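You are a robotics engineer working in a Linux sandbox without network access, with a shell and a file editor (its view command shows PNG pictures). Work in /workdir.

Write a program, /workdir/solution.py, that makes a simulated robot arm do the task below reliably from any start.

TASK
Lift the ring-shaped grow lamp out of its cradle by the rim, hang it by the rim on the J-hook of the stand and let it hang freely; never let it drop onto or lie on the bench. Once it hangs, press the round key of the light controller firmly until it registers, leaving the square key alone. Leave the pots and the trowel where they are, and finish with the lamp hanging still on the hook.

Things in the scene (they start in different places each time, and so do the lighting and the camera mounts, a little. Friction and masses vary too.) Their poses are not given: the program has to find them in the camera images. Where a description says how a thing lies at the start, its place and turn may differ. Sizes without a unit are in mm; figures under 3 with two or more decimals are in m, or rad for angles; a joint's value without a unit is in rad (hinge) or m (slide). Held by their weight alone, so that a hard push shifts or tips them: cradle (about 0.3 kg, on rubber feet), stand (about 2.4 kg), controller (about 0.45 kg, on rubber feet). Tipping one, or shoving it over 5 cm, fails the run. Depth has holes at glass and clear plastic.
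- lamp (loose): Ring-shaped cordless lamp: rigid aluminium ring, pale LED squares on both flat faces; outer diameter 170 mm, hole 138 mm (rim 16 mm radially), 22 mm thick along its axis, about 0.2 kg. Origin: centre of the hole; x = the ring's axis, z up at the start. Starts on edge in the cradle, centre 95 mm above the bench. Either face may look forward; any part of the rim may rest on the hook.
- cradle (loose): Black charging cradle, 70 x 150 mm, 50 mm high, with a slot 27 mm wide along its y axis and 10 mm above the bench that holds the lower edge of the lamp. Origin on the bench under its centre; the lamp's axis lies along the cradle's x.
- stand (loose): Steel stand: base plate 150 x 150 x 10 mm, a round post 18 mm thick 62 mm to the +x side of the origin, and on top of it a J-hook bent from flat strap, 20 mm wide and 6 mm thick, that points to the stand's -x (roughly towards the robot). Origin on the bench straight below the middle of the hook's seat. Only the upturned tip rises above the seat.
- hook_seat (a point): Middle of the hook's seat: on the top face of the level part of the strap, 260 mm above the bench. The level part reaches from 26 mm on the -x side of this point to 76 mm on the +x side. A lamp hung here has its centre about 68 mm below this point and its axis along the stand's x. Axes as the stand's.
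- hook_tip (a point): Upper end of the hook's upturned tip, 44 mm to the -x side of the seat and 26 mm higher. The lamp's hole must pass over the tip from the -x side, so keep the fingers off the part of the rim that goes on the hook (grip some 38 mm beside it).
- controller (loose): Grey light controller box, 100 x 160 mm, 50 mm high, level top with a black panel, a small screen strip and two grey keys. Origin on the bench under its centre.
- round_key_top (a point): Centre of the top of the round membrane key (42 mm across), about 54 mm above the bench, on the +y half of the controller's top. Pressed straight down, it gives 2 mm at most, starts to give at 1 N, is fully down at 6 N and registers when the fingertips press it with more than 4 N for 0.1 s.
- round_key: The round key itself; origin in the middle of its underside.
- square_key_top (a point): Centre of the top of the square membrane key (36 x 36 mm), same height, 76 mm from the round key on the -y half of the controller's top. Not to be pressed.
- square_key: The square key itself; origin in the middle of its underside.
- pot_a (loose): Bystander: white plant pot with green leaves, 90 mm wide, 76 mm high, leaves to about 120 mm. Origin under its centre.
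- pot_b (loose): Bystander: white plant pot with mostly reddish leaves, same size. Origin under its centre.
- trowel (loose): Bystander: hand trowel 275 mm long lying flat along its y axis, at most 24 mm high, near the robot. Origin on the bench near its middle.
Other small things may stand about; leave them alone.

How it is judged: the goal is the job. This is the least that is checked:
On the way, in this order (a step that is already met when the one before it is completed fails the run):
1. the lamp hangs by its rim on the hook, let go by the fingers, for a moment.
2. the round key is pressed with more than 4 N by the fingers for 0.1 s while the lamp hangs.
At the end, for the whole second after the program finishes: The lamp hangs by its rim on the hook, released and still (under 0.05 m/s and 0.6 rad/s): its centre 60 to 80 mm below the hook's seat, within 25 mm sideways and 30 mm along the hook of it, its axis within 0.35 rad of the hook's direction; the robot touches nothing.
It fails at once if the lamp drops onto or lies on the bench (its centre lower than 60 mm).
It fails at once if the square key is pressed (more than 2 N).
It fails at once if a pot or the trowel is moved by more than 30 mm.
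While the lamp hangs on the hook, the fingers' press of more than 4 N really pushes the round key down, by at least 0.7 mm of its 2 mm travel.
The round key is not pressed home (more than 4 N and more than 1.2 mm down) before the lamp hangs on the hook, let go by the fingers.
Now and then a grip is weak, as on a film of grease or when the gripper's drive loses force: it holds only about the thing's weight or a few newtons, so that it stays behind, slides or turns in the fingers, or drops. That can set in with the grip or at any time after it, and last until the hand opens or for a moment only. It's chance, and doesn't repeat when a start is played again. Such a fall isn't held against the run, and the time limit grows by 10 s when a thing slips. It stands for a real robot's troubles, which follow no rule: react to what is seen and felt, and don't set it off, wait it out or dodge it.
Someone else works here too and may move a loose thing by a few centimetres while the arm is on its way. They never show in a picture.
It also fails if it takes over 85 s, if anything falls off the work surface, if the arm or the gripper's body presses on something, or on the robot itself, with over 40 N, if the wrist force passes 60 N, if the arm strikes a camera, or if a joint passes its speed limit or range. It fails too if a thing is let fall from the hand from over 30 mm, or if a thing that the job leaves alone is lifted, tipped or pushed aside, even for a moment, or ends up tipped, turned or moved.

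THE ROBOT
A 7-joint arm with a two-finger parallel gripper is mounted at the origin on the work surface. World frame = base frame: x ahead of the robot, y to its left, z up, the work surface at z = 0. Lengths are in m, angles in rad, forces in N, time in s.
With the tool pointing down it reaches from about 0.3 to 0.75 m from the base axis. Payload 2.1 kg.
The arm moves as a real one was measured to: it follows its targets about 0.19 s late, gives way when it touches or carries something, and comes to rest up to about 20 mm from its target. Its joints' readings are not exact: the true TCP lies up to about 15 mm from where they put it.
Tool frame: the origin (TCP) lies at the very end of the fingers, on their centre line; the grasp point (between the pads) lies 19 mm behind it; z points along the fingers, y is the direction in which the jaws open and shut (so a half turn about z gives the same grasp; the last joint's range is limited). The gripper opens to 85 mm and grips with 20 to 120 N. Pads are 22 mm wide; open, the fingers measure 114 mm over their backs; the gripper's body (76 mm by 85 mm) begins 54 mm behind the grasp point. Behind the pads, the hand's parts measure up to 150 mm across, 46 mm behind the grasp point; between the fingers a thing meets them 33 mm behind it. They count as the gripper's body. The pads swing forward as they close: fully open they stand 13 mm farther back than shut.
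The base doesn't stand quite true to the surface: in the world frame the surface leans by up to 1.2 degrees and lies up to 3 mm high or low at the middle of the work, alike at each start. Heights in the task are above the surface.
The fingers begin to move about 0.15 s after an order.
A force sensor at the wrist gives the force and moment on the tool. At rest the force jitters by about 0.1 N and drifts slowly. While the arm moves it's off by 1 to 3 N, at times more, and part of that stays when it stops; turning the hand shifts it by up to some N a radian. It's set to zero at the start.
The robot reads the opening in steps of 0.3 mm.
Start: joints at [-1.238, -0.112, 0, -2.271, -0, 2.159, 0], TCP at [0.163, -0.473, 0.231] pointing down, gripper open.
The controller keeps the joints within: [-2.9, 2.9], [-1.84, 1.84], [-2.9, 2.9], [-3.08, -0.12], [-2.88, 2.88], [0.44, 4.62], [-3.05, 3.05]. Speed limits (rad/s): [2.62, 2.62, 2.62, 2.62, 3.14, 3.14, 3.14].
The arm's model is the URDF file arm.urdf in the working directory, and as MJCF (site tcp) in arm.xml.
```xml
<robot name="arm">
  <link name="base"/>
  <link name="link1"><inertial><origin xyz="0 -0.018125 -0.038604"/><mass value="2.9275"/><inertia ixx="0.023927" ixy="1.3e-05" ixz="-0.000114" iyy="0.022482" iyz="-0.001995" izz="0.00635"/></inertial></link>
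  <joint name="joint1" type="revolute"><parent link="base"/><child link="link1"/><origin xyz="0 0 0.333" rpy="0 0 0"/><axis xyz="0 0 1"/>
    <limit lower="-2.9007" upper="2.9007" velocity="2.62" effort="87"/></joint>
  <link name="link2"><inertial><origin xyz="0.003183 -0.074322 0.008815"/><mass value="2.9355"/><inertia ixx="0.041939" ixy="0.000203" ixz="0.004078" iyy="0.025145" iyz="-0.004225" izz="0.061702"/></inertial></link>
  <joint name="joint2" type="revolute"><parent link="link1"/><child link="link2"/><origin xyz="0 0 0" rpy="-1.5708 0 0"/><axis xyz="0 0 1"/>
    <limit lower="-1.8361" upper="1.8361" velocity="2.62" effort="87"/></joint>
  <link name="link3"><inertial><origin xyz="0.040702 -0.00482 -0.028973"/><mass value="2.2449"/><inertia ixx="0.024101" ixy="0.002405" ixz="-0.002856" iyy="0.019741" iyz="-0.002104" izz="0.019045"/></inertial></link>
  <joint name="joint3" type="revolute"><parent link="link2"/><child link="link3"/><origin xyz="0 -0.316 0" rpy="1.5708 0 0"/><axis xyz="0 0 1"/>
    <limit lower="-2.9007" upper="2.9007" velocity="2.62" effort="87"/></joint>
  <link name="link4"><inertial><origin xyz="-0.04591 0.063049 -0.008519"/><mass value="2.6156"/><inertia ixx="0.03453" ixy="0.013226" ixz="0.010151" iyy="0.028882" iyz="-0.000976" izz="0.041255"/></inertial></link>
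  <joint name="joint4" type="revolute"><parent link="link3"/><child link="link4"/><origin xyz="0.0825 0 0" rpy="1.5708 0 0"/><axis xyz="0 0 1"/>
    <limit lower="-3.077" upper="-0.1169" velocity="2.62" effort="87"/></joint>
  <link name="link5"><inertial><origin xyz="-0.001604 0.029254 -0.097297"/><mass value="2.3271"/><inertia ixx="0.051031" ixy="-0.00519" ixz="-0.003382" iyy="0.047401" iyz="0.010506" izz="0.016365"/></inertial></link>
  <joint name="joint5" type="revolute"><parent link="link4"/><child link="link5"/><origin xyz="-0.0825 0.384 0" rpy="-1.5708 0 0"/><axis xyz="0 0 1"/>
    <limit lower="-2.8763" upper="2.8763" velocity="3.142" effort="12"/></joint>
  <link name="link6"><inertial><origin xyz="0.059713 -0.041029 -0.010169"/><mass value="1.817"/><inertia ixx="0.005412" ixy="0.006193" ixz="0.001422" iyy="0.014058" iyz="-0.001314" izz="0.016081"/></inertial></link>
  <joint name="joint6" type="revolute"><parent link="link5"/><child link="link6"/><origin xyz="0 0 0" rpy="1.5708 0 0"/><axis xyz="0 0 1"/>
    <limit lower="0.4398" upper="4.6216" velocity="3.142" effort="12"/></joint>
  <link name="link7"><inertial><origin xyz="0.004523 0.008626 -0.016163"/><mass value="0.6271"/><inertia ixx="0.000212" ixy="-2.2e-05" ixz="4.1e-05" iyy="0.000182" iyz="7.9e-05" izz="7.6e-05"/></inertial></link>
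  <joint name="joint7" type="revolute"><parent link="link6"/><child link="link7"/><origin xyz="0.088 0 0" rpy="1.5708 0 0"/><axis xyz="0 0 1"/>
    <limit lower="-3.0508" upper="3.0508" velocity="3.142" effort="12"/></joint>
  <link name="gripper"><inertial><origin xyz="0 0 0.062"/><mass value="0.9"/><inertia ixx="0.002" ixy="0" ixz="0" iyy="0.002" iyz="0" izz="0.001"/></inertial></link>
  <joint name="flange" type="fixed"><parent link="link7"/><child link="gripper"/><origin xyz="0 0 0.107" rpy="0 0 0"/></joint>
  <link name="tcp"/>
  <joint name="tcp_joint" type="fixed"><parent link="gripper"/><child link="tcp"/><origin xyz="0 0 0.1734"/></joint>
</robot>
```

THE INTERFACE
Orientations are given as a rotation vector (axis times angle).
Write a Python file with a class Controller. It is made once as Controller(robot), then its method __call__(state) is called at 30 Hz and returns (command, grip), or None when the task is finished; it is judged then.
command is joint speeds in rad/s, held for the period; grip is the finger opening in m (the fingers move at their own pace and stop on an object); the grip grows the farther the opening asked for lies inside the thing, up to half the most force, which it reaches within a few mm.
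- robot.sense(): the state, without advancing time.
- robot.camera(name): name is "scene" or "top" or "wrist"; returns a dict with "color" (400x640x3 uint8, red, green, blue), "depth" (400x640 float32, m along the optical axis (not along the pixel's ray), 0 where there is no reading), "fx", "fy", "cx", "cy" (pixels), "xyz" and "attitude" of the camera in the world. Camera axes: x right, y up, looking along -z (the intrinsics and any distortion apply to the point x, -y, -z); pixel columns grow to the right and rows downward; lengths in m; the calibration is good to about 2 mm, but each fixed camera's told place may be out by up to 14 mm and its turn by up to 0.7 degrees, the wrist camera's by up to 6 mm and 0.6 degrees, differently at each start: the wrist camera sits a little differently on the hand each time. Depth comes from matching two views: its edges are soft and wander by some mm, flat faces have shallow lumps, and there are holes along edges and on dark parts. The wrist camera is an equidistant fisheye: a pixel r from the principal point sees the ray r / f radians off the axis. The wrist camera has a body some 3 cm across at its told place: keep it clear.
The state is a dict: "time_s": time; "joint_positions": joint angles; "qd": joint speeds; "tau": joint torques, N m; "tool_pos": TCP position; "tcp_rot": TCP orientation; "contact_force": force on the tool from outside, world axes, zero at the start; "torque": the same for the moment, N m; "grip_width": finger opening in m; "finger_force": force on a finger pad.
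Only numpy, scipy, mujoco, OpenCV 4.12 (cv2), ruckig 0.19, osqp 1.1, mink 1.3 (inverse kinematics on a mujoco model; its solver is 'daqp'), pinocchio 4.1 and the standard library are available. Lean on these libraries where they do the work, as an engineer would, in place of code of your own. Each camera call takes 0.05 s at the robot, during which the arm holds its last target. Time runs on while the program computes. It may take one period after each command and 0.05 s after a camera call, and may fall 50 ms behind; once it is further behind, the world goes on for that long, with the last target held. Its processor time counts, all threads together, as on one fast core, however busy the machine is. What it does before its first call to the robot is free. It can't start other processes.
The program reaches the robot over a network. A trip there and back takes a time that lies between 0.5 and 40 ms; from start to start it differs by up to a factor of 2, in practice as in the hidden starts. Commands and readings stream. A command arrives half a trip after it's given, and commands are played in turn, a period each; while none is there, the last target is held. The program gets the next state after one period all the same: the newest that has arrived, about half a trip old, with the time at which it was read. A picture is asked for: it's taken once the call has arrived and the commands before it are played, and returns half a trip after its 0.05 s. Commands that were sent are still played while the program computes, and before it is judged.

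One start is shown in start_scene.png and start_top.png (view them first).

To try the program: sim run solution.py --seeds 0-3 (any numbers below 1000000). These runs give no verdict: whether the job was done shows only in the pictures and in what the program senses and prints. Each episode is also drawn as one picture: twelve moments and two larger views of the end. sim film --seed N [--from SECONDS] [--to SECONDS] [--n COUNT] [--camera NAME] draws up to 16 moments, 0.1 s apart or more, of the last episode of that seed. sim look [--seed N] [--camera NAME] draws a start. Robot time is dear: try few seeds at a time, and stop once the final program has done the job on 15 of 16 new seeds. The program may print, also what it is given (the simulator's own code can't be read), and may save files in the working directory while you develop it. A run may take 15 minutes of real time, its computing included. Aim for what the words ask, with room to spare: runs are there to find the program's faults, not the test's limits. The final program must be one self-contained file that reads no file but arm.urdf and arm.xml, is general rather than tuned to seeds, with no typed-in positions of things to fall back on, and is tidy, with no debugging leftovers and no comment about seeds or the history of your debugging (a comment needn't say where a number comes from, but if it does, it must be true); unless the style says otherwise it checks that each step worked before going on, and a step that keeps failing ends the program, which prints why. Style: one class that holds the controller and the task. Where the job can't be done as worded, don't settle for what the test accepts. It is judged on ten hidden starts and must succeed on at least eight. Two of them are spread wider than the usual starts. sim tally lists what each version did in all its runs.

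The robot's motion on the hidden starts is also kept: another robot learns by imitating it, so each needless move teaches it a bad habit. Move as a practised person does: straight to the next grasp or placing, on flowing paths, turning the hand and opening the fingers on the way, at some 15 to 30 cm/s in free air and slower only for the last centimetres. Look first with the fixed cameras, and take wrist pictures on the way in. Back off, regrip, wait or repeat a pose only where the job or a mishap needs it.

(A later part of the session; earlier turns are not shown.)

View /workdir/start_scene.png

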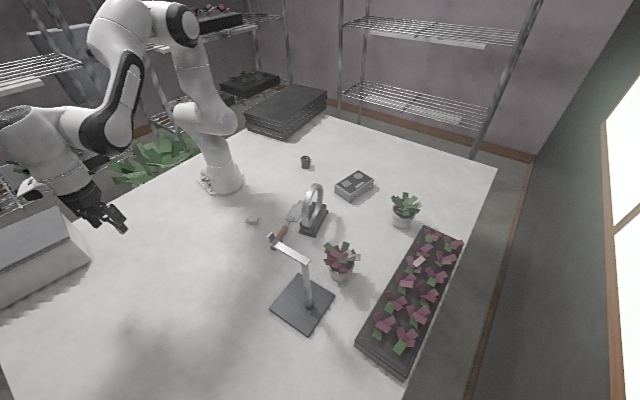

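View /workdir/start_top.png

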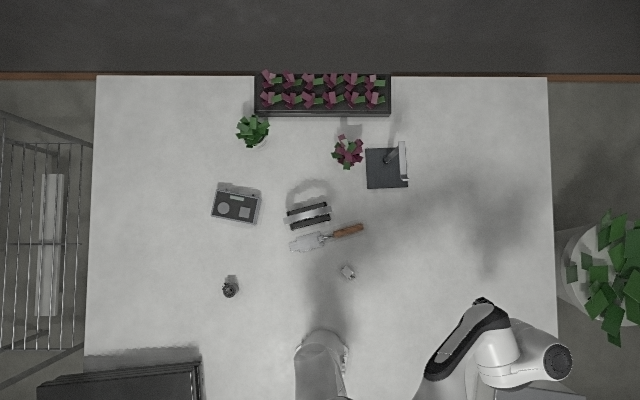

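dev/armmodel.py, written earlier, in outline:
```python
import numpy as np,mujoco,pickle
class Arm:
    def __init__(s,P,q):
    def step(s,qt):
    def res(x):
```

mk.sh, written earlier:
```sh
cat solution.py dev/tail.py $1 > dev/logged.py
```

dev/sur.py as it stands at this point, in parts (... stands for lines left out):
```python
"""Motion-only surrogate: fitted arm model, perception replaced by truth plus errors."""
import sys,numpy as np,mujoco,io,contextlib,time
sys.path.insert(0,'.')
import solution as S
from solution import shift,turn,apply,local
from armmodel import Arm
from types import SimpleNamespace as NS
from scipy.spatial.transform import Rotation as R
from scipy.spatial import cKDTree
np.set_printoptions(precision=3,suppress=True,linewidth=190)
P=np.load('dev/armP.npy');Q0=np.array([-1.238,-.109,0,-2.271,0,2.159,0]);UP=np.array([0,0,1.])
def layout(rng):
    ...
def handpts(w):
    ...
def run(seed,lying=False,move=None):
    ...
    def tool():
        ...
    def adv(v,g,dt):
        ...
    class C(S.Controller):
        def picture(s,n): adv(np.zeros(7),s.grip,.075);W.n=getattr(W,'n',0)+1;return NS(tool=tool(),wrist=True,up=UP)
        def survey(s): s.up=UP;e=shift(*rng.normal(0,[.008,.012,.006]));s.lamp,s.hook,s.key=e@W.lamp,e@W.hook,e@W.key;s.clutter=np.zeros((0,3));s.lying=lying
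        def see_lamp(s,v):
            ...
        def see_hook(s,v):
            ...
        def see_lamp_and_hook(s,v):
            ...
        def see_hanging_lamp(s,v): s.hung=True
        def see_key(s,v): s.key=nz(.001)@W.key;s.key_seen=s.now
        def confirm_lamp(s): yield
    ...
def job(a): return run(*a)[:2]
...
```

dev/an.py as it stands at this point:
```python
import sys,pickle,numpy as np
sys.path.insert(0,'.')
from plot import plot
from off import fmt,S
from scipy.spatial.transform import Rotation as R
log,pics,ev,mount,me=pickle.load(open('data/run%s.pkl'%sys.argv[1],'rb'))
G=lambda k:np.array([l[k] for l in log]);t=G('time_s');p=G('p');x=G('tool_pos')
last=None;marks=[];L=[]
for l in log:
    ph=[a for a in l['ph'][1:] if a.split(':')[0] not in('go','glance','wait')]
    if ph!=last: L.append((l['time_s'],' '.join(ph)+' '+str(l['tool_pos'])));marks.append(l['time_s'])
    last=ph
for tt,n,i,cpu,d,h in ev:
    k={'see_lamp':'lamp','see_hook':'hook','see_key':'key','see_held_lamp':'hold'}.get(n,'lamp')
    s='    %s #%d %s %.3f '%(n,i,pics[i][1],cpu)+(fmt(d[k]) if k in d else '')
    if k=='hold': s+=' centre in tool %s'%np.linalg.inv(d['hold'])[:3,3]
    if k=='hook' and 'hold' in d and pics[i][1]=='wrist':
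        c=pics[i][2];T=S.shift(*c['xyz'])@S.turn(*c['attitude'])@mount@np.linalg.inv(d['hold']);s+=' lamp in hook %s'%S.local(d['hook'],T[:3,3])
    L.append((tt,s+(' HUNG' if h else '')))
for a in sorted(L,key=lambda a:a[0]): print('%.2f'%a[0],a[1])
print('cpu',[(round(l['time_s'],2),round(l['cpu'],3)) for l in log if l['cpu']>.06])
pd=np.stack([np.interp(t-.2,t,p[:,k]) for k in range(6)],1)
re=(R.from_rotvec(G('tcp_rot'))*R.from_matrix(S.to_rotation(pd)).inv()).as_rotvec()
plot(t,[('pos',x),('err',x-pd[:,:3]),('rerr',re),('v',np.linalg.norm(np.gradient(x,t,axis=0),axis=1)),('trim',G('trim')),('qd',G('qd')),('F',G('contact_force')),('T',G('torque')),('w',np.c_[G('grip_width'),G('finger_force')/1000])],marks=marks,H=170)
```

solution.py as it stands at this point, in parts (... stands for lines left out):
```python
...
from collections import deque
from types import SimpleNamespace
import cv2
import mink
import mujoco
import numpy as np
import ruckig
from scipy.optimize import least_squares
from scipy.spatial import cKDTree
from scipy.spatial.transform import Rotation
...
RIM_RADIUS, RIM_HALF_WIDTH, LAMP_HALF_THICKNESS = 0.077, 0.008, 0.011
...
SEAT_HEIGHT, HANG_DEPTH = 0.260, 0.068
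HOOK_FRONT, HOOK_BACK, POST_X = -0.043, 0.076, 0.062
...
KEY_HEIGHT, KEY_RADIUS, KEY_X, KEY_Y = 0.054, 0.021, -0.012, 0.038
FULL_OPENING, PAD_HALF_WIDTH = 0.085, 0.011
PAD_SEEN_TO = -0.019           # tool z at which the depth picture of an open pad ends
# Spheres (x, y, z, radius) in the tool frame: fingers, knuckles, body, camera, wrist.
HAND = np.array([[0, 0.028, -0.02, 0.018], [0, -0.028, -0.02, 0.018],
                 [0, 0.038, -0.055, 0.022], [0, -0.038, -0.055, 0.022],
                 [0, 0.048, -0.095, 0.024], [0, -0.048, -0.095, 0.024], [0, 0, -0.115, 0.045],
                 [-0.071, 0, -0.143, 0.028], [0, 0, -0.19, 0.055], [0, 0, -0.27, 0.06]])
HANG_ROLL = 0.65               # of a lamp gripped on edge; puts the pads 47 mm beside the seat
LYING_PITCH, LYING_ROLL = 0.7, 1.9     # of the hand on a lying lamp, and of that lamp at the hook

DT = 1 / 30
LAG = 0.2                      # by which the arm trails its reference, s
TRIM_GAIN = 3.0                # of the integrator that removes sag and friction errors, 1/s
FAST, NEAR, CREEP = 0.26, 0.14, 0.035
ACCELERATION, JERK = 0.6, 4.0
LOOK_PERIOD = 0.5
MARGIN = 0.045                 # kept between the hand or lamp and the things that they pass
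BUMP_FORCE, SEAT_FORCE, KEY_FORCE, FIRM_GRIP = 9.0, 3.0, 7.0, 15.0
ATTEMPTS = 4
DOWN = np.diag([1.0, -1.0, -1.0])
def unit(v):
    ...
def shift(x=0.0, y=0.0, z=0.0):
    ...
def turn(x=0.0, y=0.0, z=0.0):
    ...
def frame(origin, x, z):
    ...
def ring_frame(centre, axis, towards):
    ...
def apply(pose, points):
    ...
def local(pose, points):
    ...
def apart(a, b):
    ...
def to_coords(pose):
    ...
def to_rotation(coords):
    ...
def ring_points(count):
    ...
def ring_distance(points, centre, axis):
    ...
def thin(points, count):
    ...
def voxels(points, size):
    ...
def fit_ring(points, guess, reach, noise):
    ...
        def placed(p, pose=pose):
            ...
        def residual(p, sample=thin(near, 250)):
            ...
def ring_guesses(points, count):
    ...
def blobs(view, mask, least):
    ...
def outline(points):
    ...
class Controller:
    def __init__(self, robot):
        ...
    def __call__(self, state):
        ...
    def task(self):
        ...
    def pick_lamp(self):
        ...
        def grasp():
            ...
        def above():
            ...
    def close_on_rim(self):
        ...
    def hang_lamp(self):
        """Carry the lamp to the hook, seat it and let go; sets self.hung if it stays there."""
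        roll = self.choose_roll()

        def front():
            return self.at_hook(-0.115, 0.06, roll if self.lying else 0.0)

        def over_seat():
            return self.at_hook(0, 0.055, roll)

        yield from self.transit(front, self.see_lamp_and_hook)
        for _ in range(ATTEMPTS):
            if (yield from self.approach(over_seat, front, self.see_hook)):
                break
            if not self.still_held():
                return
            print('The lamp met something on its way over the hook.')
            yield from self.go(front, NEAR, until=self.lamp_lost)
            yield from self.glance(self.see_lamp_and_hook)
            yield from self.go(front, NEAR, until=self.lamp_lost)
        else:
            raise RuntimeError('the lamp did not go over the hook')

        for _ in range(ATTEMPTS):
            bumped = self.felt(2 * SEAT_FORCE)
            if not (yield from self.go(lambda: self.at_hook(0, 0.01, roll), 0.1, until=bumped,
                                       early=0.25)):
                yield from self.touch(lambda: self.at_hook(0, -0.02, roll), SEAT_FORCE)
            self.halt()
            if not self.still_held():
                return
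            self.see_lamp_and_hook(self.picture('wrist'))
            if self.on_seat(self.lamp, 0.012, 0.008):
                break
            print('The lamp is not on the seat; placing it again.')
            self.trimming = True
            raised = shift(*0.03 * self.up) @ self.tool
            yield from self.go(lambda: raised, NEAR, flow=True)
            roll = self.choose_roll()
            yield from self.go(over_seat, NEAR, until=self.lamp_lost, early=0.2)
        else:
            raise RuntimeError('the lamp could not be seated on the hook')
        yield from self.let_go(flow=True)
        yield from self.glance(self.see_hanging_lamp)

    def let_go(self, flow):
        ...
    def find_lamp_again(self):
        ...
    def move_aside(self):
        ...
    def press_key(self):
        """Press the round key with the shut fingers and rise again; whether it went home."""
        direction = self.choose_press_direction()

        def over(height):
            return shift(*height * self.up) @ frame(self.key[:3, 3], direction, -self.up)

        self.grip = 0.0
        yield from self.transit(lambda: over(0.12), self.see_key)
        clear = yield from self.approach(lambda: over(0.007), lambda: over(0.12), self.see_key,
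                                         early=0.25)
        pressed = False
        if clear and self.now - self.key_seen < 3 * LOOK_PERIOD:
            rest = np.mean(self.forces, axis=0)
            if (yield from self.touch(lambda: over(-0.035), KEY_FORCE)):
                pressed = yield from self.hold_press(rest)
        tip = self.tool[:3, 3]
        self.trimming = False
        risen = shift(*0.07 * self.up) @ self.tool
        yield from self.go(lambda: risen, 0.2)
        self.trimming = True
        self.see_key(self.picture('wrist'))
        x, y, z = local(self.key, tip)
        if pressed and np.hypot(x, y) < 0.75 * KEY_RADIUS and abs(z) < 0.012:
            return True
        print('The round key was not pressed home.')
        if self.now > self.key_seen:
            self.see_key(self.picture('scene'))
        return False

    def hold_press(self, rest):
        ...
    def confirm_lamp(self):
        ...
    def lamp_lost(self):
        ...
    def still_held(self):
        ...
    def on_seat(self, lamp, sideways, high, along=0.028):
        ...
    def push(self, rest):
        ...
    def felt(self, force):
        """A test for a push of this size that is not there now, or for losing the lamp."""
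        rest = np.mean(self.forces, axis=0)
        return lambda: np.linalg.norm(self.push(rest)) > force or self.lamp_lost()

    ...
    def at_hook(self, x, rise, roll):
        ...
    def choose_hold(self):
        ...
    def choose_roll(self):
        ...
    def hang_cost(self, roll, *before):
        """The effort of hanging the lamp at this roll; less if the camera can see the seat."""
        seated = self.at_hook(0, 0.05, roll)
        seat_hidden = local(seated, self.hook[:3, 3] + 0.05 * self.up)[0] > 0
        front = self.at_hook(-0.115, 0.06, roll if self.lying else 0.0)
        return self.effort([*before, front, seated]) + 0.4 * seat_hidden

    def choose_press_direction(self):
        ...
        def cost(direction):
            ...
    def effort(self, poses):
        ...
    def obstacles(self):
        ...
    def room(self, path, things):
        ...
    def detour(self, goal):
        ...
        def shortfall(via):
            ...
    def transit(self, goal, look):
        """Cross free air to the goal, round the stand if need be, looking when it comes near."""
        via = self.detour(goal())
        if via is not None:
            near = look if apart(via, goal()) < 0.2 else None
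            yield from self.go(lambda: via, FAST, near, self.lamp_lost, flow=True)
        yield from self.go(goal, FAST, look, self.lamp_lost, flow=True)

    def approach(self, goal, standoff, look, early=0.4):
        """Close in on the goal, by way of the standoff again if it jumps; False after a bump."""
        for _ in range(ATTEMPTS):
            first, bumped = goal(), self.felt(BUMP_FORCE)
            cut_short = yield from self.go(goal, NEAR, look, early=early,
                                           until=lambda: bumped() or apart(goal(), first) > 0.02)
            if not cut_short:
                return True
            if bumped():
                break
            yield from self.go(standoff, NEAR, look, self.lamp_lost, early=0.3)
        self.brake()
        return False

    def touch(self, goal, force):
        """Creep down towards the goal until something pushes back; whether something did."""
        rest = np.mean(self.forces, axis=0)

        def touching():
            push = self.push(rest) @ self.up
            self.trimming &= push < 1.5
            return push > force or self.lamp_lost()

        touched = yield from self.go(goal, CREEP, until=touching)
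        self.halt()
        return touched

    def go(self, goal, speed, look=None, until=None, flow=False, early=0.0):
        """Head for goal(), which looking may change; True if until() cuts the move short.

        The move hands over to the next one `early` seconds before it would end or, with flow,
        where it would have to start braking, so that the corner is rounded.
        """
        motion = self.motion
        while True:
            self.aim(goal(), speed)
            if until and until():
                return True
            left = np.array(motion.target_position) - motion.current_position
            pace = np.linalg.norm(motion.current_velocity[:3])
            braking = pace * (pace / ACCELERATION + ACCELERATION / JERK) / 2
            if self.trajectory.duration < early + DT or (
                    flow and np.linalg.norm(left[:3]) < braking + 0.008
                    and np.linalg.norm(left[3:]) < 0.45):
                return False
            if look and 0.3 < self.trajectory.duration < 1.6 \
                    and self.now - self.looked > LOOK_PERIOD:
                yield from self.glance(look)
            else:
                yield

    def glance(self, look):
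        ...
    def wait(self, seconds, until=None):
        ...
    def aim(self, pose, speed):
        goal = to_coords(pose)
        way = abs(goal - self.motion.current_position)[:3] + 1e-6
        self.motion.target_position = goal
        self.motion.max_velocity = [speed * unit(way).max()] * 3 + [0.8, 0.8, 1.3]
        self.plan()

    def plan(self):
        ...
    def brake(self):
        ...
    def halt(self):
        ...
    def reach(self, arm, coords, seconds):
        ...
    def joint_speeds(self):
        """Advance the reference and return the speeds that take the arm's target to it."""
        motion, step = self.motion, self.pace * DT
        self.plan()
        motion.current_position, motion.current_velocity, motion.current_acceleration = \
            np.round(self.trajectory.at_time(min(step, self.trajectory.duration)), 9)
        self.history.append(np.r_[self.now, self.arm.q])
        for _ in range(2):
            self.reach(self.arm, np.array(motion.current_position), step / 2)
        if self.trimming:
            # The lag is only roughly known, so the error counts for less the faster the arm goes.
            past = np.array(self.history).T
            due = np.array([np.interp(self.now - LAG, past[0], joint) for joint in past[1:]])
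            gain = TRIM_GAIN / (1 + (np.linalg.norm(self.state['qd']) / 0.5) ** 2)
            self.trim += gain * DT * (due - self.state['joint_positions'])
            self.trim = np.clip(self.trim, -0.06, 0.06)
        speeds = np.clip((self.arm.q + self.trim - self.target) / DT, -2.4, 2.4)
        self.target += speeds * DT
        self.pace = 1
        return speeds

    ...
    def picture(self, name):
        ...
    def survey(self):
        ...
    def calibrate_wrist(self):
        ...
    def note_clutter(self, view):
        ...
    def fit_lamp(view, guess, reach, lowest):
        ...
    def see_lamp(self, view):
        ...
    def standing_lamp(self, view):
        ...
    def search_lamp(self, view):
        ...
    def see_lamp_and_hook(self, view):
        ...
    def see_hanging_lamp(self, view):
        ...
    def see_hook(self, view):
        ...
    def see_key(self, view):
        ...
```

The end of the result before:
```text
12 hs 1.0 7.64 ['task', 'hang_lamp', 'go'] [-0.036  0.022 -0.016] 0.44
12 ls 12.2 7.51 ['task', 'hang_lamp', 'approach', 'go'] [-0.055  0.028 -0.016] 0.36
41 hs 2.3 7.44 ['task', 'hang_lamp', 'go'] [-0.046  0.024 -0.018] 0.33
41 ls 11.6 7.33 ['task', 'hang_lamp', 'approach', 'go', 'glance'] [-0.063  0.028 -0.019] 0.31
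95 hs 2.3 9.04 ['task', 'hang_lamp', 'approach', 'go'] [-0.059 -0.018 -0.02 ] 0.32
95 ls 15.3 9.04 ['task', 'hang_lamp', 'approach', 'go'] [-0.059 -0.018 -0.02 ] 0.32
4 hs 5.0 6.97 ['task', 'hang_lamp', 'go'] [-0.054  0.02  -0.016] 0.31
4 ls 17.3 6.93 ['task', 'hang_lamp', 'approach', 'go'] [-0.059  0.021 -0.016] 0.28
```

```bash
cd /workdir; python - <<'E'
s=open('solution.py').read()
s=s.replace("self.at_hook(-0.115, 0.06, roll","self.at_hook(-THREAD_FROM, THREAD_RISE, roll")
s=s.replace("return self.at_hook(0, 0.055, roll)","return self.at_hook(0, THREAD_RISE - 0.008, roll)")
s=s.replace("early=0.4):","early=0.3):")
s=s.replace("HANG_ROLL = 0.65 ","THREAD_FROM, THREAD_RISE = 0.115, 0.076    # the lamp comes from this far before and above its place\nHANG_ROLL = 0.7  ").replace("puts the pads 47 mm","puts the pads 50 mm")
s=s.replace("""        for _ in range(2):
            self.reach(self.arm, np.array(motion.current_position), step / 2)
""","""        for _ in range(2):
            self.reach(self.arm, np.array(motion.current_position), step / 2)
        push = PUSH * (self.arm.q - before) / step
""").replace("""        self.history.append(np.r_[self.now, self.arm.q])
""","""        self.history.append(np.r_[self.now, self.arm.q])
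""")
s=s.replace("        push = PUSH * (self.arm.q - before) / step\n","")
s=s.replace("""        for _ in range(2):
            self.reach(self.arm, np.array(motion.current_position), step / 2)
""","""        coords = np.array(motion.current_position)
        coords[:3] += INERTIA * np.array(motion.current_acceleration[:3])
        for _ in range(2):
            self.reach(self.arm, coords, step / 2)
""").replace("TRIM_GAIN = 3.0","INERTIA = 0.008                # lead of the target per unit of acceleration, s^2\nTRIM_GAIN = 3.0")
s=s.replace("[0.8, 0.8, 1.3]","[0.9, 0.9, 1.5]")
open('solution.py','w').write(s)
s=open('dev/sur.py').read()
s=s.replace("from armmodel","import os\nfor k,v in os.environ.items():\n    if k.startswith('S_'): setattr(S,k[2:],float(v))\nfrom armmodel")
open('dev/sur.py','w').write(s)
E
export OMP_NUM_THREADS=1; for i in 0 .008 .016; do echo I $i; S_INERTIA=$i python dev/sur.py 48 | grep -E "^ *(T|hs|ls|g|h|k|vh|vk|stall|lim|[0-9]+) " | cut -c1-90; done
```

```text
I 0
    T [13.292 13.87  15.362 17.934 18.233] argmin [15 37 40] argmax [28 21 27]
   hs [ 7.538 10.55  14.184 18.933 20.203] argmin [32 18 16] argmax [40  5 23]
   ls [14.197 19.317 31.643 41.147 45.569] argmin [16 41 47] argmax [21 35 22]
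  lim [0.08  0.137 0.438 0.703 0.806] argmin [17  6  8] argmax [ 0 23 22]
    g [2.118 3.668 4.343 5.259 6.044] argmin [31 29 26] argmax [23 46 40]
    h [1.25  1.463 2.879 5.934 7.566] argmin [ 2 13 31] argmax [39 11 21]
    k [0.496 0.745 2.389 5.235 5.457] argmin [43 18 40] argmax [ 3 45 39]
   vh [28.853 32.27  39.805 54.02  59.218] argmin [ 2  8 29] argmax [ 1 35 42]
   vk [22.002 24.328 34.852 45.209 46.43 ] argmin [10 24 32] argmax [27 18 34]
stall [0.033 0.033 0.4   0.767 0.867] argmin [ 1  6 14] argmax [41 24 26]
I .008
    T [13.292 13.86  15.346 17.75  18.1  ] argmin [15 37 40] argmax [28 17 21]
   hs [ 9.827 10.973 14.292 19.114 20.047] argmin [32 44  6] argmax [23 28  5]
   ls [14.537 20.582 31.799 41.529 45.383] argmin [16 41 47] argmax [35 21 22]
  lim [0.078 0.135 0.436 0.704 0.806] argmin [17  6  8] argmax [ 0 23 22]
    g [2.519 2.887 4.073 5.471 6.286] argmin [16 19 47] argmax [23 38 46]
    h [1.239 1.468 3.096 5.597 6.35 ] argmin [ 8 23 31] argmax [45 11 15]
    k [0.664 1.16  2.356 4.549 7.028] argmin [21 17 24] argmax [44 31 45]
   vh [28.028 31.758 38.837 55.65  62.956] argmin [ 8 46 34] argmax [27  7  1]
   vk [21.099 24.598 33.815 43.238 46.04 ] argmin [26  6 41] argmax [18  2  0]
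stall [0.    0.012 0.317 0.588 0.667] argmin [14 34 36] argmax [41 26 45]
I .016
    T [13.292 13.767 15.346 17.702 18.375] argmin [15 37 40] argmax [28 21 17]
   hs [10.089 10.502 14.327 18.362 20.734] argmin [31 44  0] argmax [23  1 24]
   ls [14.933 21.055 31.914 42.652 45.648] argmin [16 28 41] argmax [21  0 35]
  lim [0.077 0.134 0.44  0.706 0.806] argmin [17  6  8] argmax [ 0 23 22]
    g [1.678 2.143 3.665 5.358 6.148] argmin [16 47 28] argmax [23 24 15]
    h [1.746 1.886 3.752 6.004 6.733] argmin [ 8 23 46] argmax [15  0 42]
    k [0.157 0.805 2.518 4.939 6.906] argmin [ 5  7 40] argmax [44 31 26]
   vh [23.631 29.341 36.784 54.176 63.586] argmin [ 8 25 26] argmax [27  7  1]
   vk [ 9.526 10.233 25.15  34.264 38.705] argmin [28  9 10] argmax [32 18  0]
stall [0.    0.    0.233 0.5   0.733] argmin [15 14 36] argmax [45 47  4]
```

```bash
cd /workdir; python - <<'E'
s=open('solution.py').read()
a=s.index("    def touch(self");b=s.index("    def go(self")
s=s[:a]+'''    def touch(self, goal, beyond, force):
        """Come down on goal(), slowing to a creep, and go on until something pushes back.

        Returns the force reading from before the touch, or None if nothing was met.
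        """
        rest, deepest = np.mean(self.forces, axis=0), shift(*-beyond * self.up) @ goal
        while not self.lamp_lost():
            gap = (self.tool - goal)[:3, 3] @ self.up
            push = self.push(rest) @ self.up
            if push > force + np.clip(200 * (gap - 0.005), 0, 4):
                self.halt()
                return rest
            if gap > 0.007:
                rest = np.mean(self.forces, axis=0)
            self.trimming = gap > 0.003
            ahead = (self.motion.current_position[:3] - goal[:3, 3]) @ self.up
            self.aim(deepest, np.clip(SLOW * ahead, CREEP, NEAR))
            if self.trajectory.duration < DT:
                break
            yield
        self.halt()
        return None

'''+s[b:]
s=s.replace("TRIM_GAIN = 3.0","SLOW = 2.5\nTRIM_GAIN = 3.0")
s=s.replace("""            bumped = self.felt(2 * SEAT_FORCE)
            if not (yield from self.go(lambda: self.at_hook(0, 0.01, roll), 0.1, until=bumped,
                                       early=0.25)):
                yield from self.touch(lambda: self.at_hook(0, -0.02, roll), SEAT_FORCE)
            self.halt()
""","""            bumped = self.felt(BUMP_FORCE)
            yield from self.go(lambda: self.at_hook(0, 0.025, roll), NEAR, until=bumped, early=0.3)
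            yield from self.touch(self.at_hook(0, 0, roll), 0.02, SEAT_FORCE)
""")
s=s.replace("""self.approach(lambda: over(0.007), lambda: over(0.12), self.see_key,
                                         early=0.25)""","""self.approach(lambda: over(0.025), lambda: over(0.12), self.see_key)""")
s=s.replace("""            rest = np.mean(self.forces, axis=0)
            if (yield from self.touch(lambda: over(-0.035), KEY_FORCE)):
                pressed = yield from self.hold_press(rest)
""","""            rest = yield from self.touch(over(0), 0.035, KEY_FORCE)
            pressed = rest is not None and (yield from self.hold_press(rest))
""")
open('solution.py','w').write(s)
E
export OMP_NUM_THREADS=1; for i in 0 .01; do for sl in 2.2 3; do echo I $i $sl; S_SLOW=$sl S_INERTIA=$i python dev/sur.py 48 | grep -E "^ *(T|hs|h|k|kf|vh|vk|stall|[0-9]+) " | cut -c1-90; done; done
```

```text
I 0 2.2
    T [13.392 14.104 15.625 18.169 18.467] argmin [15 37 40] argmax [28 21 27]
   hs [ 7.897 10.548 13.97  18.23  18.642] argmin [32 18 16] argmax [24  5 23]
    h [1.17  1.277 2.506 4.93  5.34 ] argmin [ 2 23 46] argmax [17 15 35]
    k [0.443 1.08  2.512 3.99  6.67 ] argmin [21 28 15] argmax [44  0 45]
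   kf [8.567 8.668 8.973 9.445 9.614] argmin [34 39 43] argmax [15  6 36]
   vh [31.265 35.174 39.769 60.157 63.985] argmin [46 32 14] argmax [ 1  7 27]
   vk [39.07  40.192 47.164 52.811 55.325] argmin [12 20 36] argmax [47 18 34]
stall [0.    0.    0.    0.155 0.233] argmin [3 2 5] argmax [ 7 47 21]
I 0 3
    T [13.092 13.589 15.308 17.907 18.067] argmin [15 37 40] argmax [28 21 17]
   hs [ 7.808 11.128 14.248 19.646 20.634] argmin [32 16 31] argmax [ 5 40 23]
    h [1.334 1.552 3.533 5.74  6.318] argmin [23 33  8] argmax [ 0 35 17]
    k [0.71  1.286 2.197 3.863 4.748] argmin [40 19 17] argmax [44 45 13]
   kf [ 8.553  8.636  9.157 10.964 11.257] argmin [47  8 18] argmax [ 6 11 28]
   vh [29.236 31.91  37.868 56.546 59.599] argmin [15 26 46] argmax [27 42  1]
   vk [23.691 27.226 37.557 44.882 46.319] argmin [45 36 28] argmax [47 21 24]
stall [0.    0.    0.017 0.222 0.233] argmin [ 2  6 14] argmax [45 41  0]
I .01 2.2
    T [13.425 14.03  15.612 18.157 18.467] argmin [15 37  0] argmax [28 21 27]
   hs [10.052 10.549 14.3   18.34  20.059] argmin [18 32 44] argmax [23  1 24]
    h [1.081 1.431 2.855 5.369 5.861] argmin [33 23  8] argmax [15 39  1]
    k [0.169 0.456 2.132 3.979 5.346] argmin [21 28  9] argmax [31 46 43]
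   kf [ 8.113  8.364  8.7   11.001 11.502] argmin [35 25 34] argmax [ 6 36  3]
   vh [34.585 35.121 39.745 63.077 72.08 ] argmin [ 8 26 32] argmax [27 31  7]
   vk [34.924 35.585 42.462 47.589 48.987] argmin [ 6 14 36] argmax [47 32  8]
stall [0.    0.    0.    0.222 0.267] argmin [5 6 4] argmax [ 7 27  0]
I .01 3
    T [13.025 13.622 15.162 17.529 18.033] argmin [15 37 40] argmax [28 21 17]
   hs [10.145 10.821 14.446 18.918 20.613] argmin [32 31 18] argmax [ 1 23 45]
    h [1.791 1.94  3.826 6.084 7.16 ] argmin [ 8 24 23] argmax [39  0 11]
    k [0.31  0.63  2.264 3.971 4.439] argmin [16 27 32] argmax [44 29 45]
   kf [ 8.172  8.917  9.521 11.544 12.147] argmin [18 47 34] argmax [20 44 28]
   vh [23.386 28.313 36.133 58.382 69.285] argmin [15 26 25] argmax [27 31  7]
   vk [24.398 25.769 32.546 39.224 40.184] argmin [45 12 15] argmax [21 32  2]
stall [0.    0.    0.1   0.233 0.267] argmin [ 6 14 15] argmax [27 47 24]
```

```bash
cd /workdir; python - <<'E'
s=open('solution.py').read()
s=s.replace("INERTIA = 0.008                # lead of the target per unit of acceleration, s^2\n","")
s=s.replace("SLOW = 2.5\n","")
s=s.replace("SLOW * ahead","2.5 * ahead").replace("0.26, 0.14, 0.035","0.26, 0.14, 0.03")
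s=s.replace("""        coords = np.array(motion.current_position)
        coords[:3] += INERTIA * np.array(motion.current_acceleration[:3])
        for _ in range(2):
            self.reach(self.arm, coords, step / 2)""","""        for _ in range(2):
            self.reach(self.arm, np.array(motion.current_position), step / 2)""")
open('solution.py','w').write(s)
E
export OMP_NUM_THREADS=1; echo lying; python dev/sur.py 60 1 | cut -c1-150; for m in "lamp .2" "lamp .14" "hook .2" "hook .13" "key .12" "key .07"; do echo $m; python dev/sur.py 24 0 $m | grep -E "^ *(T|hs|ls|hl|g|h|k|[0-9]+) " | cut -c1-130; done
```

```text
lying
40 The lamp is not on the seat; placing it again. | Done: the round key was pressed and the lamp hangs still on the hook. | 
    T [14.567 14.945 16.758 18.958 19.967] argmin [39 58 29] argmax [19 52 28]
    n [14. 14. 16. 17. 18.] argmin [13 48 36] argmax [52 55 27]
   hs [ 3.136 27.869 32.144 37.738 45.765] argmin [26 55 38] argmax [ 5 24 12]
   ls [25.969 35.655 47.464 53.544 55.124] argmin [ 4 17 25] argmax [37  7  1]
   hl [ 9.783 10.233 19.689 34.635 44.8  ] argmin [ 6  9 59] argmax [14 50 42]
  lim [0.062 0.072 0.124 0.653 0.74 ] argmin [38 49 32] argmax [24 45 54]
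   qd [1.059 1.207 1.841 1.965 2.063] argmin [24 54 28] argmax [32  4 39]
   ik [ 0.009  0.04   2.858 26.559 33.979] argmin [24 41 54] argmax [ 5 52 40]
    g [ 4.01   4.308  5.955  8.244 10.199] argmin [56 54 23] argmax [26 50  9]
    h [1.274 1.665 3.035 5.669 7.09 ] argmin [47 20 40] argmax [49 13  2]
    k [ 0.078  0.307  1.684  3.867 18.109] argmin [ 7 55  0] argmax [22  2  4]
   kf [ 8.191  8.586  8.989 10.274 10.661] argmin [38  2  4] argmax [ 6 36 15]
   vh [ 28.284  29.332  37.841  48.191 219.67 ] argmin [41 25 54] argmax [ 2 40 23]
   vk [28.342 29.947 37.332 48.22  50.831] argmin [22 33 11] argmax [17  8 47]
stall [0.    0.065 0.267 0.635 0.7  ] argmin [ 1 58  2] argmax [22 16 41]
 vmax [0.273 0.277 0.297 0.343 0.354] argmin [36  7 13] argmax [52 27  4]
  low [43.885 45.49  47.825 50.397 52.207] argmin [26 48 36] argmax [13 46 56]
  cpu [ 5.013  6.911 15.914 26.523 32.69 ] argmin [7 5 6] argmax [27  8 10]
 cpu0 [0.074 0.077 0.108 0.158 0.175] argmin [34 19 59] argmax [12  9  8]
lamp .2
    T [14.325 14.697 16.571 19.257 19.525] argmin [ 0 15  2] argmax [19 14  7]
   hs [10.198 11.059 15.099 18.257 19.857] argmin [ 6 19 17] argmax [ 1 15 21]
   ls [14.513 20.625 33.099 42.935 44.018] argmin [16 12 19] argmax [21 22 11]
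   hl [14.892 14.956 19.676 21.548 21.646] argmin [15 19 20] argmax [ 6 17 12]
    g [0.967 2.139 3.28  5.75  6.084] argmin [ 4  9 12] argmax [ 1  2 15]
    h [1.188 1.246 2.469 5.904 6.182] argmin [ 9 21 19] argmax [1 0 8]
    k [1.07  1.152 2.38  4.158 4.381] argmin [11 22  4] argmax [ 2 18 12]
lamp .14
    T [13.992 15.385 17.504 19.483 19.75 ] argmin [ 0 13 15] argmax [17 19  9]
   hs [10.118 11.144 15.617 22.54  24.259] argmin [19 16 20] argmax [18  0 21]
   ls [16.085 22.464 33.616 39.739 44.183] argmin [16  4 12] argmax [21 22  6]
   hl [ 7.809 11.765 16.742 20.047 22.197] argmin [21 13  7] argmax [ 1 14 19]
    g [2.493 2.616 3.683 4.505 4.626] argmin [20  9 23] argmax [21 13 11]
    h [1.198 1.453 2.417 5.631 6.902] argmin [ 5  6 19] argmax [ 1 17  8]
    k [0.527 1.135 2.273 3.574 4.019] argmin [21 11 13] argmax [ 3 17 19]
hook .2
    T [14.442 14.777 17.5   19.732 20.192] argmin [15 23 22] argmax [17 10 21]
   hs [11.883 12.328 15.007 18.588 19.417] argmin [ 6 14 18] argmax [ 5  4 17]
   ls [ 2.962 12.366 32.625 44.654 46.807] argmin [ 2 17 10] argmax [22 14  9]
   hl [13.94  15.565 18.441 20.241 20.748] argmin [20 19  0] argmax [11  8  3]
    g [3.727 3.842 4.343 5.244 6.044] argmin [ 5 16 18] argmax [23  6  9]
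    h [0.998 1.234 2.456 4.263 5.207] argmin [ 0 12 21] argmax [11 22 16]
    k [0.374 0.734 2.423 3.814 4.485] argmin [19 21  8] argmax [17 14  9]
hook .13
    T [15.408 15.672 17.992 19.932 20.633] argmin [22 15  0] argmax [19 14 17]
   hs [ 9.348 10.248 15.164 18.026 18.378] argmin [14 16  6] argmax [12  5  4]
   ls [ 4.871  7.534 26.242 42.526 43.758] argmin [23 14  7] argmax [21  9  4]
   hl [14.091 14.33  18.417 20.33  21.701] argmin [19  0  8] argmax [ 7 11 14]
    g [3.727 3.842 4.343 5.244 6.044] argmin [ 5 16 18] argmax [23  6  9]
    h [0.978 1.017 2.342 4.153 4.321] argmin [16  6 12] argmax [ 2 22  1]
    k [0.586 1.389 2.343 4.059 4.637] argmin [19 21  4] argmax [2 5 7]
key .12
1 The round key was not pressed home. | Done: the round key was pressed and the lamp hangs still on the hook. | 
2 The round key was not pressed home. | Done: the round key was pressed and the lamp hangs still on the hook. | 
3 The round key was not pressed home. | Done: the round key was pressed and the lamp hangs still on the hook. | 
13 The round key was not pressed home. | Done: the round key was pressed and the lamp hangs still on the hook. | 
22 The round key was not pressed home. | Done: the round key was pressed and the lamp hangs still on the hook. | 
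    T [15.283 16.151 18.925 20.23  21.658] argmin [15 23  0] argmax [ 1 13 22]
   hs [10.458 10.68  14.09  18.877 19.247] argmin [16 18 19] argmax [ 5 23 10]
   ls [14.197 20.224 33.401 41.269 45.569] argmin [16 12 13] argmax [21 22  0]
   hl [14.197 16.337 18.992 21.914 23.505] argmin [19 21  3] argmax [17  7 11]
    g [3.727 3.842 4.343 5.244 6.044] argmin [ 5 16 18] argmax [23  6  9]
    h [1.172 1.217 2.308 4.961 5.148] argmin [23 13 19] argmax [17 15  0]
    k [0.29  0.428 1.455 3.51  4.143] argmin [ 4 18  5] argmax [22 17  8]
key .07
0 The round key was not pressed home. | Done: the round key was pressed and the lamp hangs still on the hook. | 
1 The round key was not pressed home. | Done: the round key was pressed and the lamp hangs still on the hook. | 
2 The round key was not pressed home. | Done: the round key was pressed and the lamp hangs still on the hook. | 
3 The round key was not pressed home. | Done: the round key was pressed and the lamp hangs still on the hook. | 
4 The round key was not pressed home. | Done: the round key was pressed and the lamp hangs still on the hook. | 
5 The round key was not pressed home. | Done: the round key was pressed and the lamp hangs still on the hook. | 
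6 The round key was not pressed home. | Done: the round key was pressed and the lamp hangs still on the hook. | 
7 The round key was not pressed home. | Done: the round key was pressed and the lamp hangs still on the hook. | 
8 The round key was not pressed home. | Done: the round key was pressed and the lamp hangs still on the hook. | 
9 The round key was not pressed home. | Done: the round key was pressed and the lamp hangs still on the hook. | 
10 The round key was not pressed home. | Done: the round key was pressed and the lamp hangs still on the hook. | 
11 The round key was not pressed home. | Done: the round key was pressed and the lamp hangs still on the hook. | 
12 The round key was not pressed home. | Done: the round key was pressed and the lamp hangs still on the hook. | 
13 The round key was not pressed home. | Done: the round key was pressed and the lamp hangs still on the hook. | 
14 The round key was not pressed home. | Done: the round key was pressed and the lamp hangs still on the hook. | 
15 The round key was not pressed home. | Done: the round key was pressed and the lamp hangs still on the hook. | 
16 The round key was not pressed home. | Done: the round key was pressed and the lamp hangs still on the hook. | 
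17 The round key was not pressed home. | Done: the round key was pressed and the lamp hangs still on the hook. | 
18 The round key was not pressed home. | Done: the round key was pressed and the lamp hangs still on the hook. | 
19 The round key was not pressed home. | Done: the round key was pressed and the lamp hangs still on the hook. | 
20 The round key was not pressed home. | Done: the round key was pressed and the lamp hangs still on the hook. | 
21 The round key was not pressed home. | Done: the round key was pressed and the lamp hangs still on the hook. | 
22 The round key was not pressed home. | Done: the round key was pressed and the lamp hangs still on the hook. | 
23 The round key was not pressed home. | Done: the round key was pressed and the lamp hangs still on the hook. | 
    T [18.325 19.282 20.762 22.908 23.233] argmin [15  0  3] argmax [21 17 19]
   hs [10.458 10.68  14.09  18.877 19.247] argmin [16 18 19] argmax [ 5 23 10]
   ls [14.197 20.224 33.401 41.269 45.569] argmin [16 12 13] argmax [21 22  0]
   hl [14.197 16.337 18.992 21.914 23.505] argmin [19 21  3] argmax [17  7 11]
    g [3.727 3.842 4.343 5.244 6.044] argmin [ 5 16 18] argmax [23  6  9]
    h [1.172 1.217 2.308 4.961 5.148] argmin [23 13 19] argmax [17 15  0]
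    k [0.921 1.005 1.77  4.547 4.626] argmin [12  0 21] argmax [22  8  2]
```

```bash
cd /workdir; python - <<'E'
s=open('solution.py').read()
s=s.replace("""            if look and 0.3 < self.trajectory.duration < 1.6 \\
                    and self.now - self.looked > LOOK_PERIOD:
""","""            last_chance = not flow and self.trajectory.duration < 0.48
            if look and 0.3 < self.trajectory.duration < 1.5 \\
                    and self.now - self.looked > (0.25 if last_chance else LOOK_PERIOD):
""")
s=s.replace("""        speeds = np.clip((self.arm.q + self.trim - self.target) / DT, -2.4, 2.4)
""","""        target = np.clip(self.arm.q + self.trim, *(self.joint_range + [0.07, -0.07]).T)
        speeds = np.clip((target - self.target) / DT, -2.4, 2.4)
""")
open('solution.py','w').write(s)
s=open('dev/an.py').read()
s=s.replace("'see_held_lamp':'hold'","'see_lamp_and_hook':'hold'")
open('dev/an.py','w').write(s)
E
sh dev/mk.sh; sim run dev/logged.py --seeds 1-4; python dev/an.py 2
```

View /workdir/dev/o.png

```text
seed 1: ran (22.57 s)
  peaks (forces smoothed over 0.04 s; joint_speed as a share of its limit): {'wrist_N': 9.68, 'joint_speed': 0.39}
  printed:
    Done: the round key was pressed and the lamp hangs still on the hook.
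    log 3
seed 2: ran (20.77 s)
  peaks (forces smoothed over 0.04 s; joint_speed as a share of its limit): {'wrist_N': 10.64, 'joint_speed': 0.44}
  printed:
    Done: the round key was pressed and the lamp hangs still on the hook.
    log 4
seed 3: ran (18.51 s)
  peaks (forces smoothed over 0.04 s; joint_speed as a share of its limit): {'wrist_N': 9.78, 'joint_speed': 0.36}; upsets: ['stand was moved 25 mm at 3.5 s']
  printed:
    Done: the round key was pressed and the lamp hangs still on the hook.
    log 1
seed 4: ran (20.77 s)
  peaks (forces smoothed over 0.04 s; joint_speed as a share of its limit): {'wrist_N': 10.48, 'joint_speed': 0.31}
  printed:
    Done: the round key was pressed and the lamp hangs still on the hook.
    log 2
seed 1 drawn, picture: /workdir/pics/film_18_1.png
seed 2 drawn, picture: /workdir/pics/film_18_2.png
seed 3 drawn, picture: /workdir/pics/film_18_3.png
seed 4 drawn, picture: /workdir/pics/film_18_4.png
4 run
0.00 pick_lamp:279 transit:606 [ 0.1631 -0.4719  0.2295]
0.00     see_hook #1 top 0.004 [ 0.6641 -0.1234  0.2411]  -18
0.00     see_lamp #1 top 0.008 [0.5588 0.2572 0.0808]  -19
0.00     see_key #1 top 0.008 [ 0.5166 -0.3506  0.0352]  -21
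2.42     see_lamp #2 wrist 0.000 [0.5588 0.2572 0.0808]  -19
2.97     see_lamp #3 wrist 0.000 [0.5588 0.2572 0.0808]  -19
3.39 pick_lamp:280 approach:612 [0.4825 0.1539 0.2359]
3.52 pick_lamp:280 approach:618 [0.4992 0.1844 0.2361]
3.52     see_lamp #4 wrist 0.004 [0.5659 0.2305 0.1043]  -21
4.08     see_lamp #5 wrist 0.008 [0.5738 0.2465 0.102 ]  -20
4.36 pick_lamp:280 approach:612 [0.5531 0.245  0.2049]
4.62     see_lamp #6 wrist 0.008 [0.5758 0.2452 0.1014]  -21
5.17     see_lamp #7 wrist 0.008 [0.5737 0.2461 0.1012]  -19
5.53 pick_lamp:283 close_on_rim:295 [0.5681 0.2427 0.1767]
6.12 pick_lamp:283 close_on_rim:297 [0.5722 0.2475 0.1513]
6.16 pick_lamp:288 [0.5725 0.2475 0.1516]
6.89 hang_lamp:316 transit:606 [0.5722 0.2469 0.2055]
7.33     see_hook #8 wrist 0.004 [ 0.6641 -0.1234  0.2411]  -18 lamp in hook [-0.2043  0.3102  0.0075]
7.33     see_lamp_and_hook #8 wrist 0.012 [ 0.0002 -0.0001  0.0501]   90 centre in tool [ 0.0004 -0.0002  0.0501]
7.88     see_hook #9 wrist 0.000 [ 0.6641 -0.1234  0.2411]  -18 lamp in hook [-0.1631  0.192   0.0093]
7.88     see_lamp_and_hook #9 wrist 0.008 [ 0.0001 -0.0001  0.0503]   90 centre in tool [ 0.0003 -0.0001  0.0503]
8.20 hang_lamp:318 approach:612 [0.5606 0.038  0.3029]
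8.43 hang_lamp:318 approach:618 [ 0.5552 -0.0177  0.3024]
8.43     see_hook #10 wrist 0.002 [ 0.669  -0.1376  0.2667]  -19 lamp in hook [-0.1449  0.0671 -0.0114]
8.98     see_hook #11 wrist 0.004 [ 0.6718 -0.1378  0.2663]  -19 lamp in hook [-0.094   0.0156 -0.0128]
9.30     see_hook #12 wrist 0.002 [ 0.6724 -0.1373  0.2664]  -19 lamp in hook [-0.0875  0.0142 -0.0095]
9.42 hang_lamp:318 approach:612 [ 0.5933 -0.0905  0.3078]
9.85     see_hook #13 wrist 0.004 [ 0.6731 -0.1411  0.2652]  -18 lamp in hook [-0.1103 -0.0011  0.009 ]
10.40     see_hook #14 wrist 0.004 [ 0.6744 -0.1373  0.2666]  -19 lamp in hook [-0.0731 -0.0017  0.0012]
10.68 hang_lamp:331 [ 0.6388 -0.099   0.3064]
11.08 hang_lamp:332 touch:641 [ 0.6748 -0.1013  0.2982]
12.32 hang_lamp:346 let_go:352 [ 0.6892 -0.1077  0.2367]
12.32     see_hook #15 wrist 0.004 [ 0.6742 -0.1294  0.2661]  -18 lamp in hook [ 0.0069 -0.0073 -0.0678]
12.32     see_lamp_and_hook #15 wrist 0.016 [-0.0011 -0.      0.0503]   90 centre in tool [0.0002 0.0011 0.0503]
12.67 hang_lamp:346 let_go:355 [ 0.6893 -0.1083  0.2354]
13.20 hang_lamp:347 [ 0.6916 -0.1047  0.2383]
13.23 press_key:402 transit:605 [ 0.6922 -0.1033  0.2424]
13.23     see_hanging_lamp #16 wrist 0.008 [ 0.6814 -0.1397  0.1987]  -19 HUNG
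13.82 press_key:402 transit:606 [ 0.6877 -0.0877  0.3369]
14.06     see_key #17 wrist 0.008 [ 0.5363 -0.3674  0.059 ]  -24 HUNG
14.61     see_key #18 wrist 0.012 [ 0.5332 -0.3686  0.0577]  -23 HUNG
14.96 press_key:403 approach:612 [ 0.5766 -0.2822  0.2574]
15.16     see_key #19 wrist 0.008 [ 0.5309 -0.3666  0.0558]  -23 HUNG
15.71     see_key #20 wrist 0.008 [ 0.5291 -0.3658  0.0548]  -23 HUNG
15.96 press_key:406 touch:641 [ 0.5367 -0.3558  0.1233]
17.62 press_key:407 hold_press:433 [ 0.5311 -0.3641  0.0518]
17.86 press_key:411 [ 0.5311 -0.3641  0.0517]
18.76 confirm_lamp:450 [ 0.5384 -0.3686  0.1012]
18.76     see_key #21 wrist 0.008 [ 0.5304 -0.3644  0.0542]  -23 HUNG
19.12  [ 0.538  -0.3675  0.1181]
cpu [(0.0, 0.126), (18.76, 0.064)]
```

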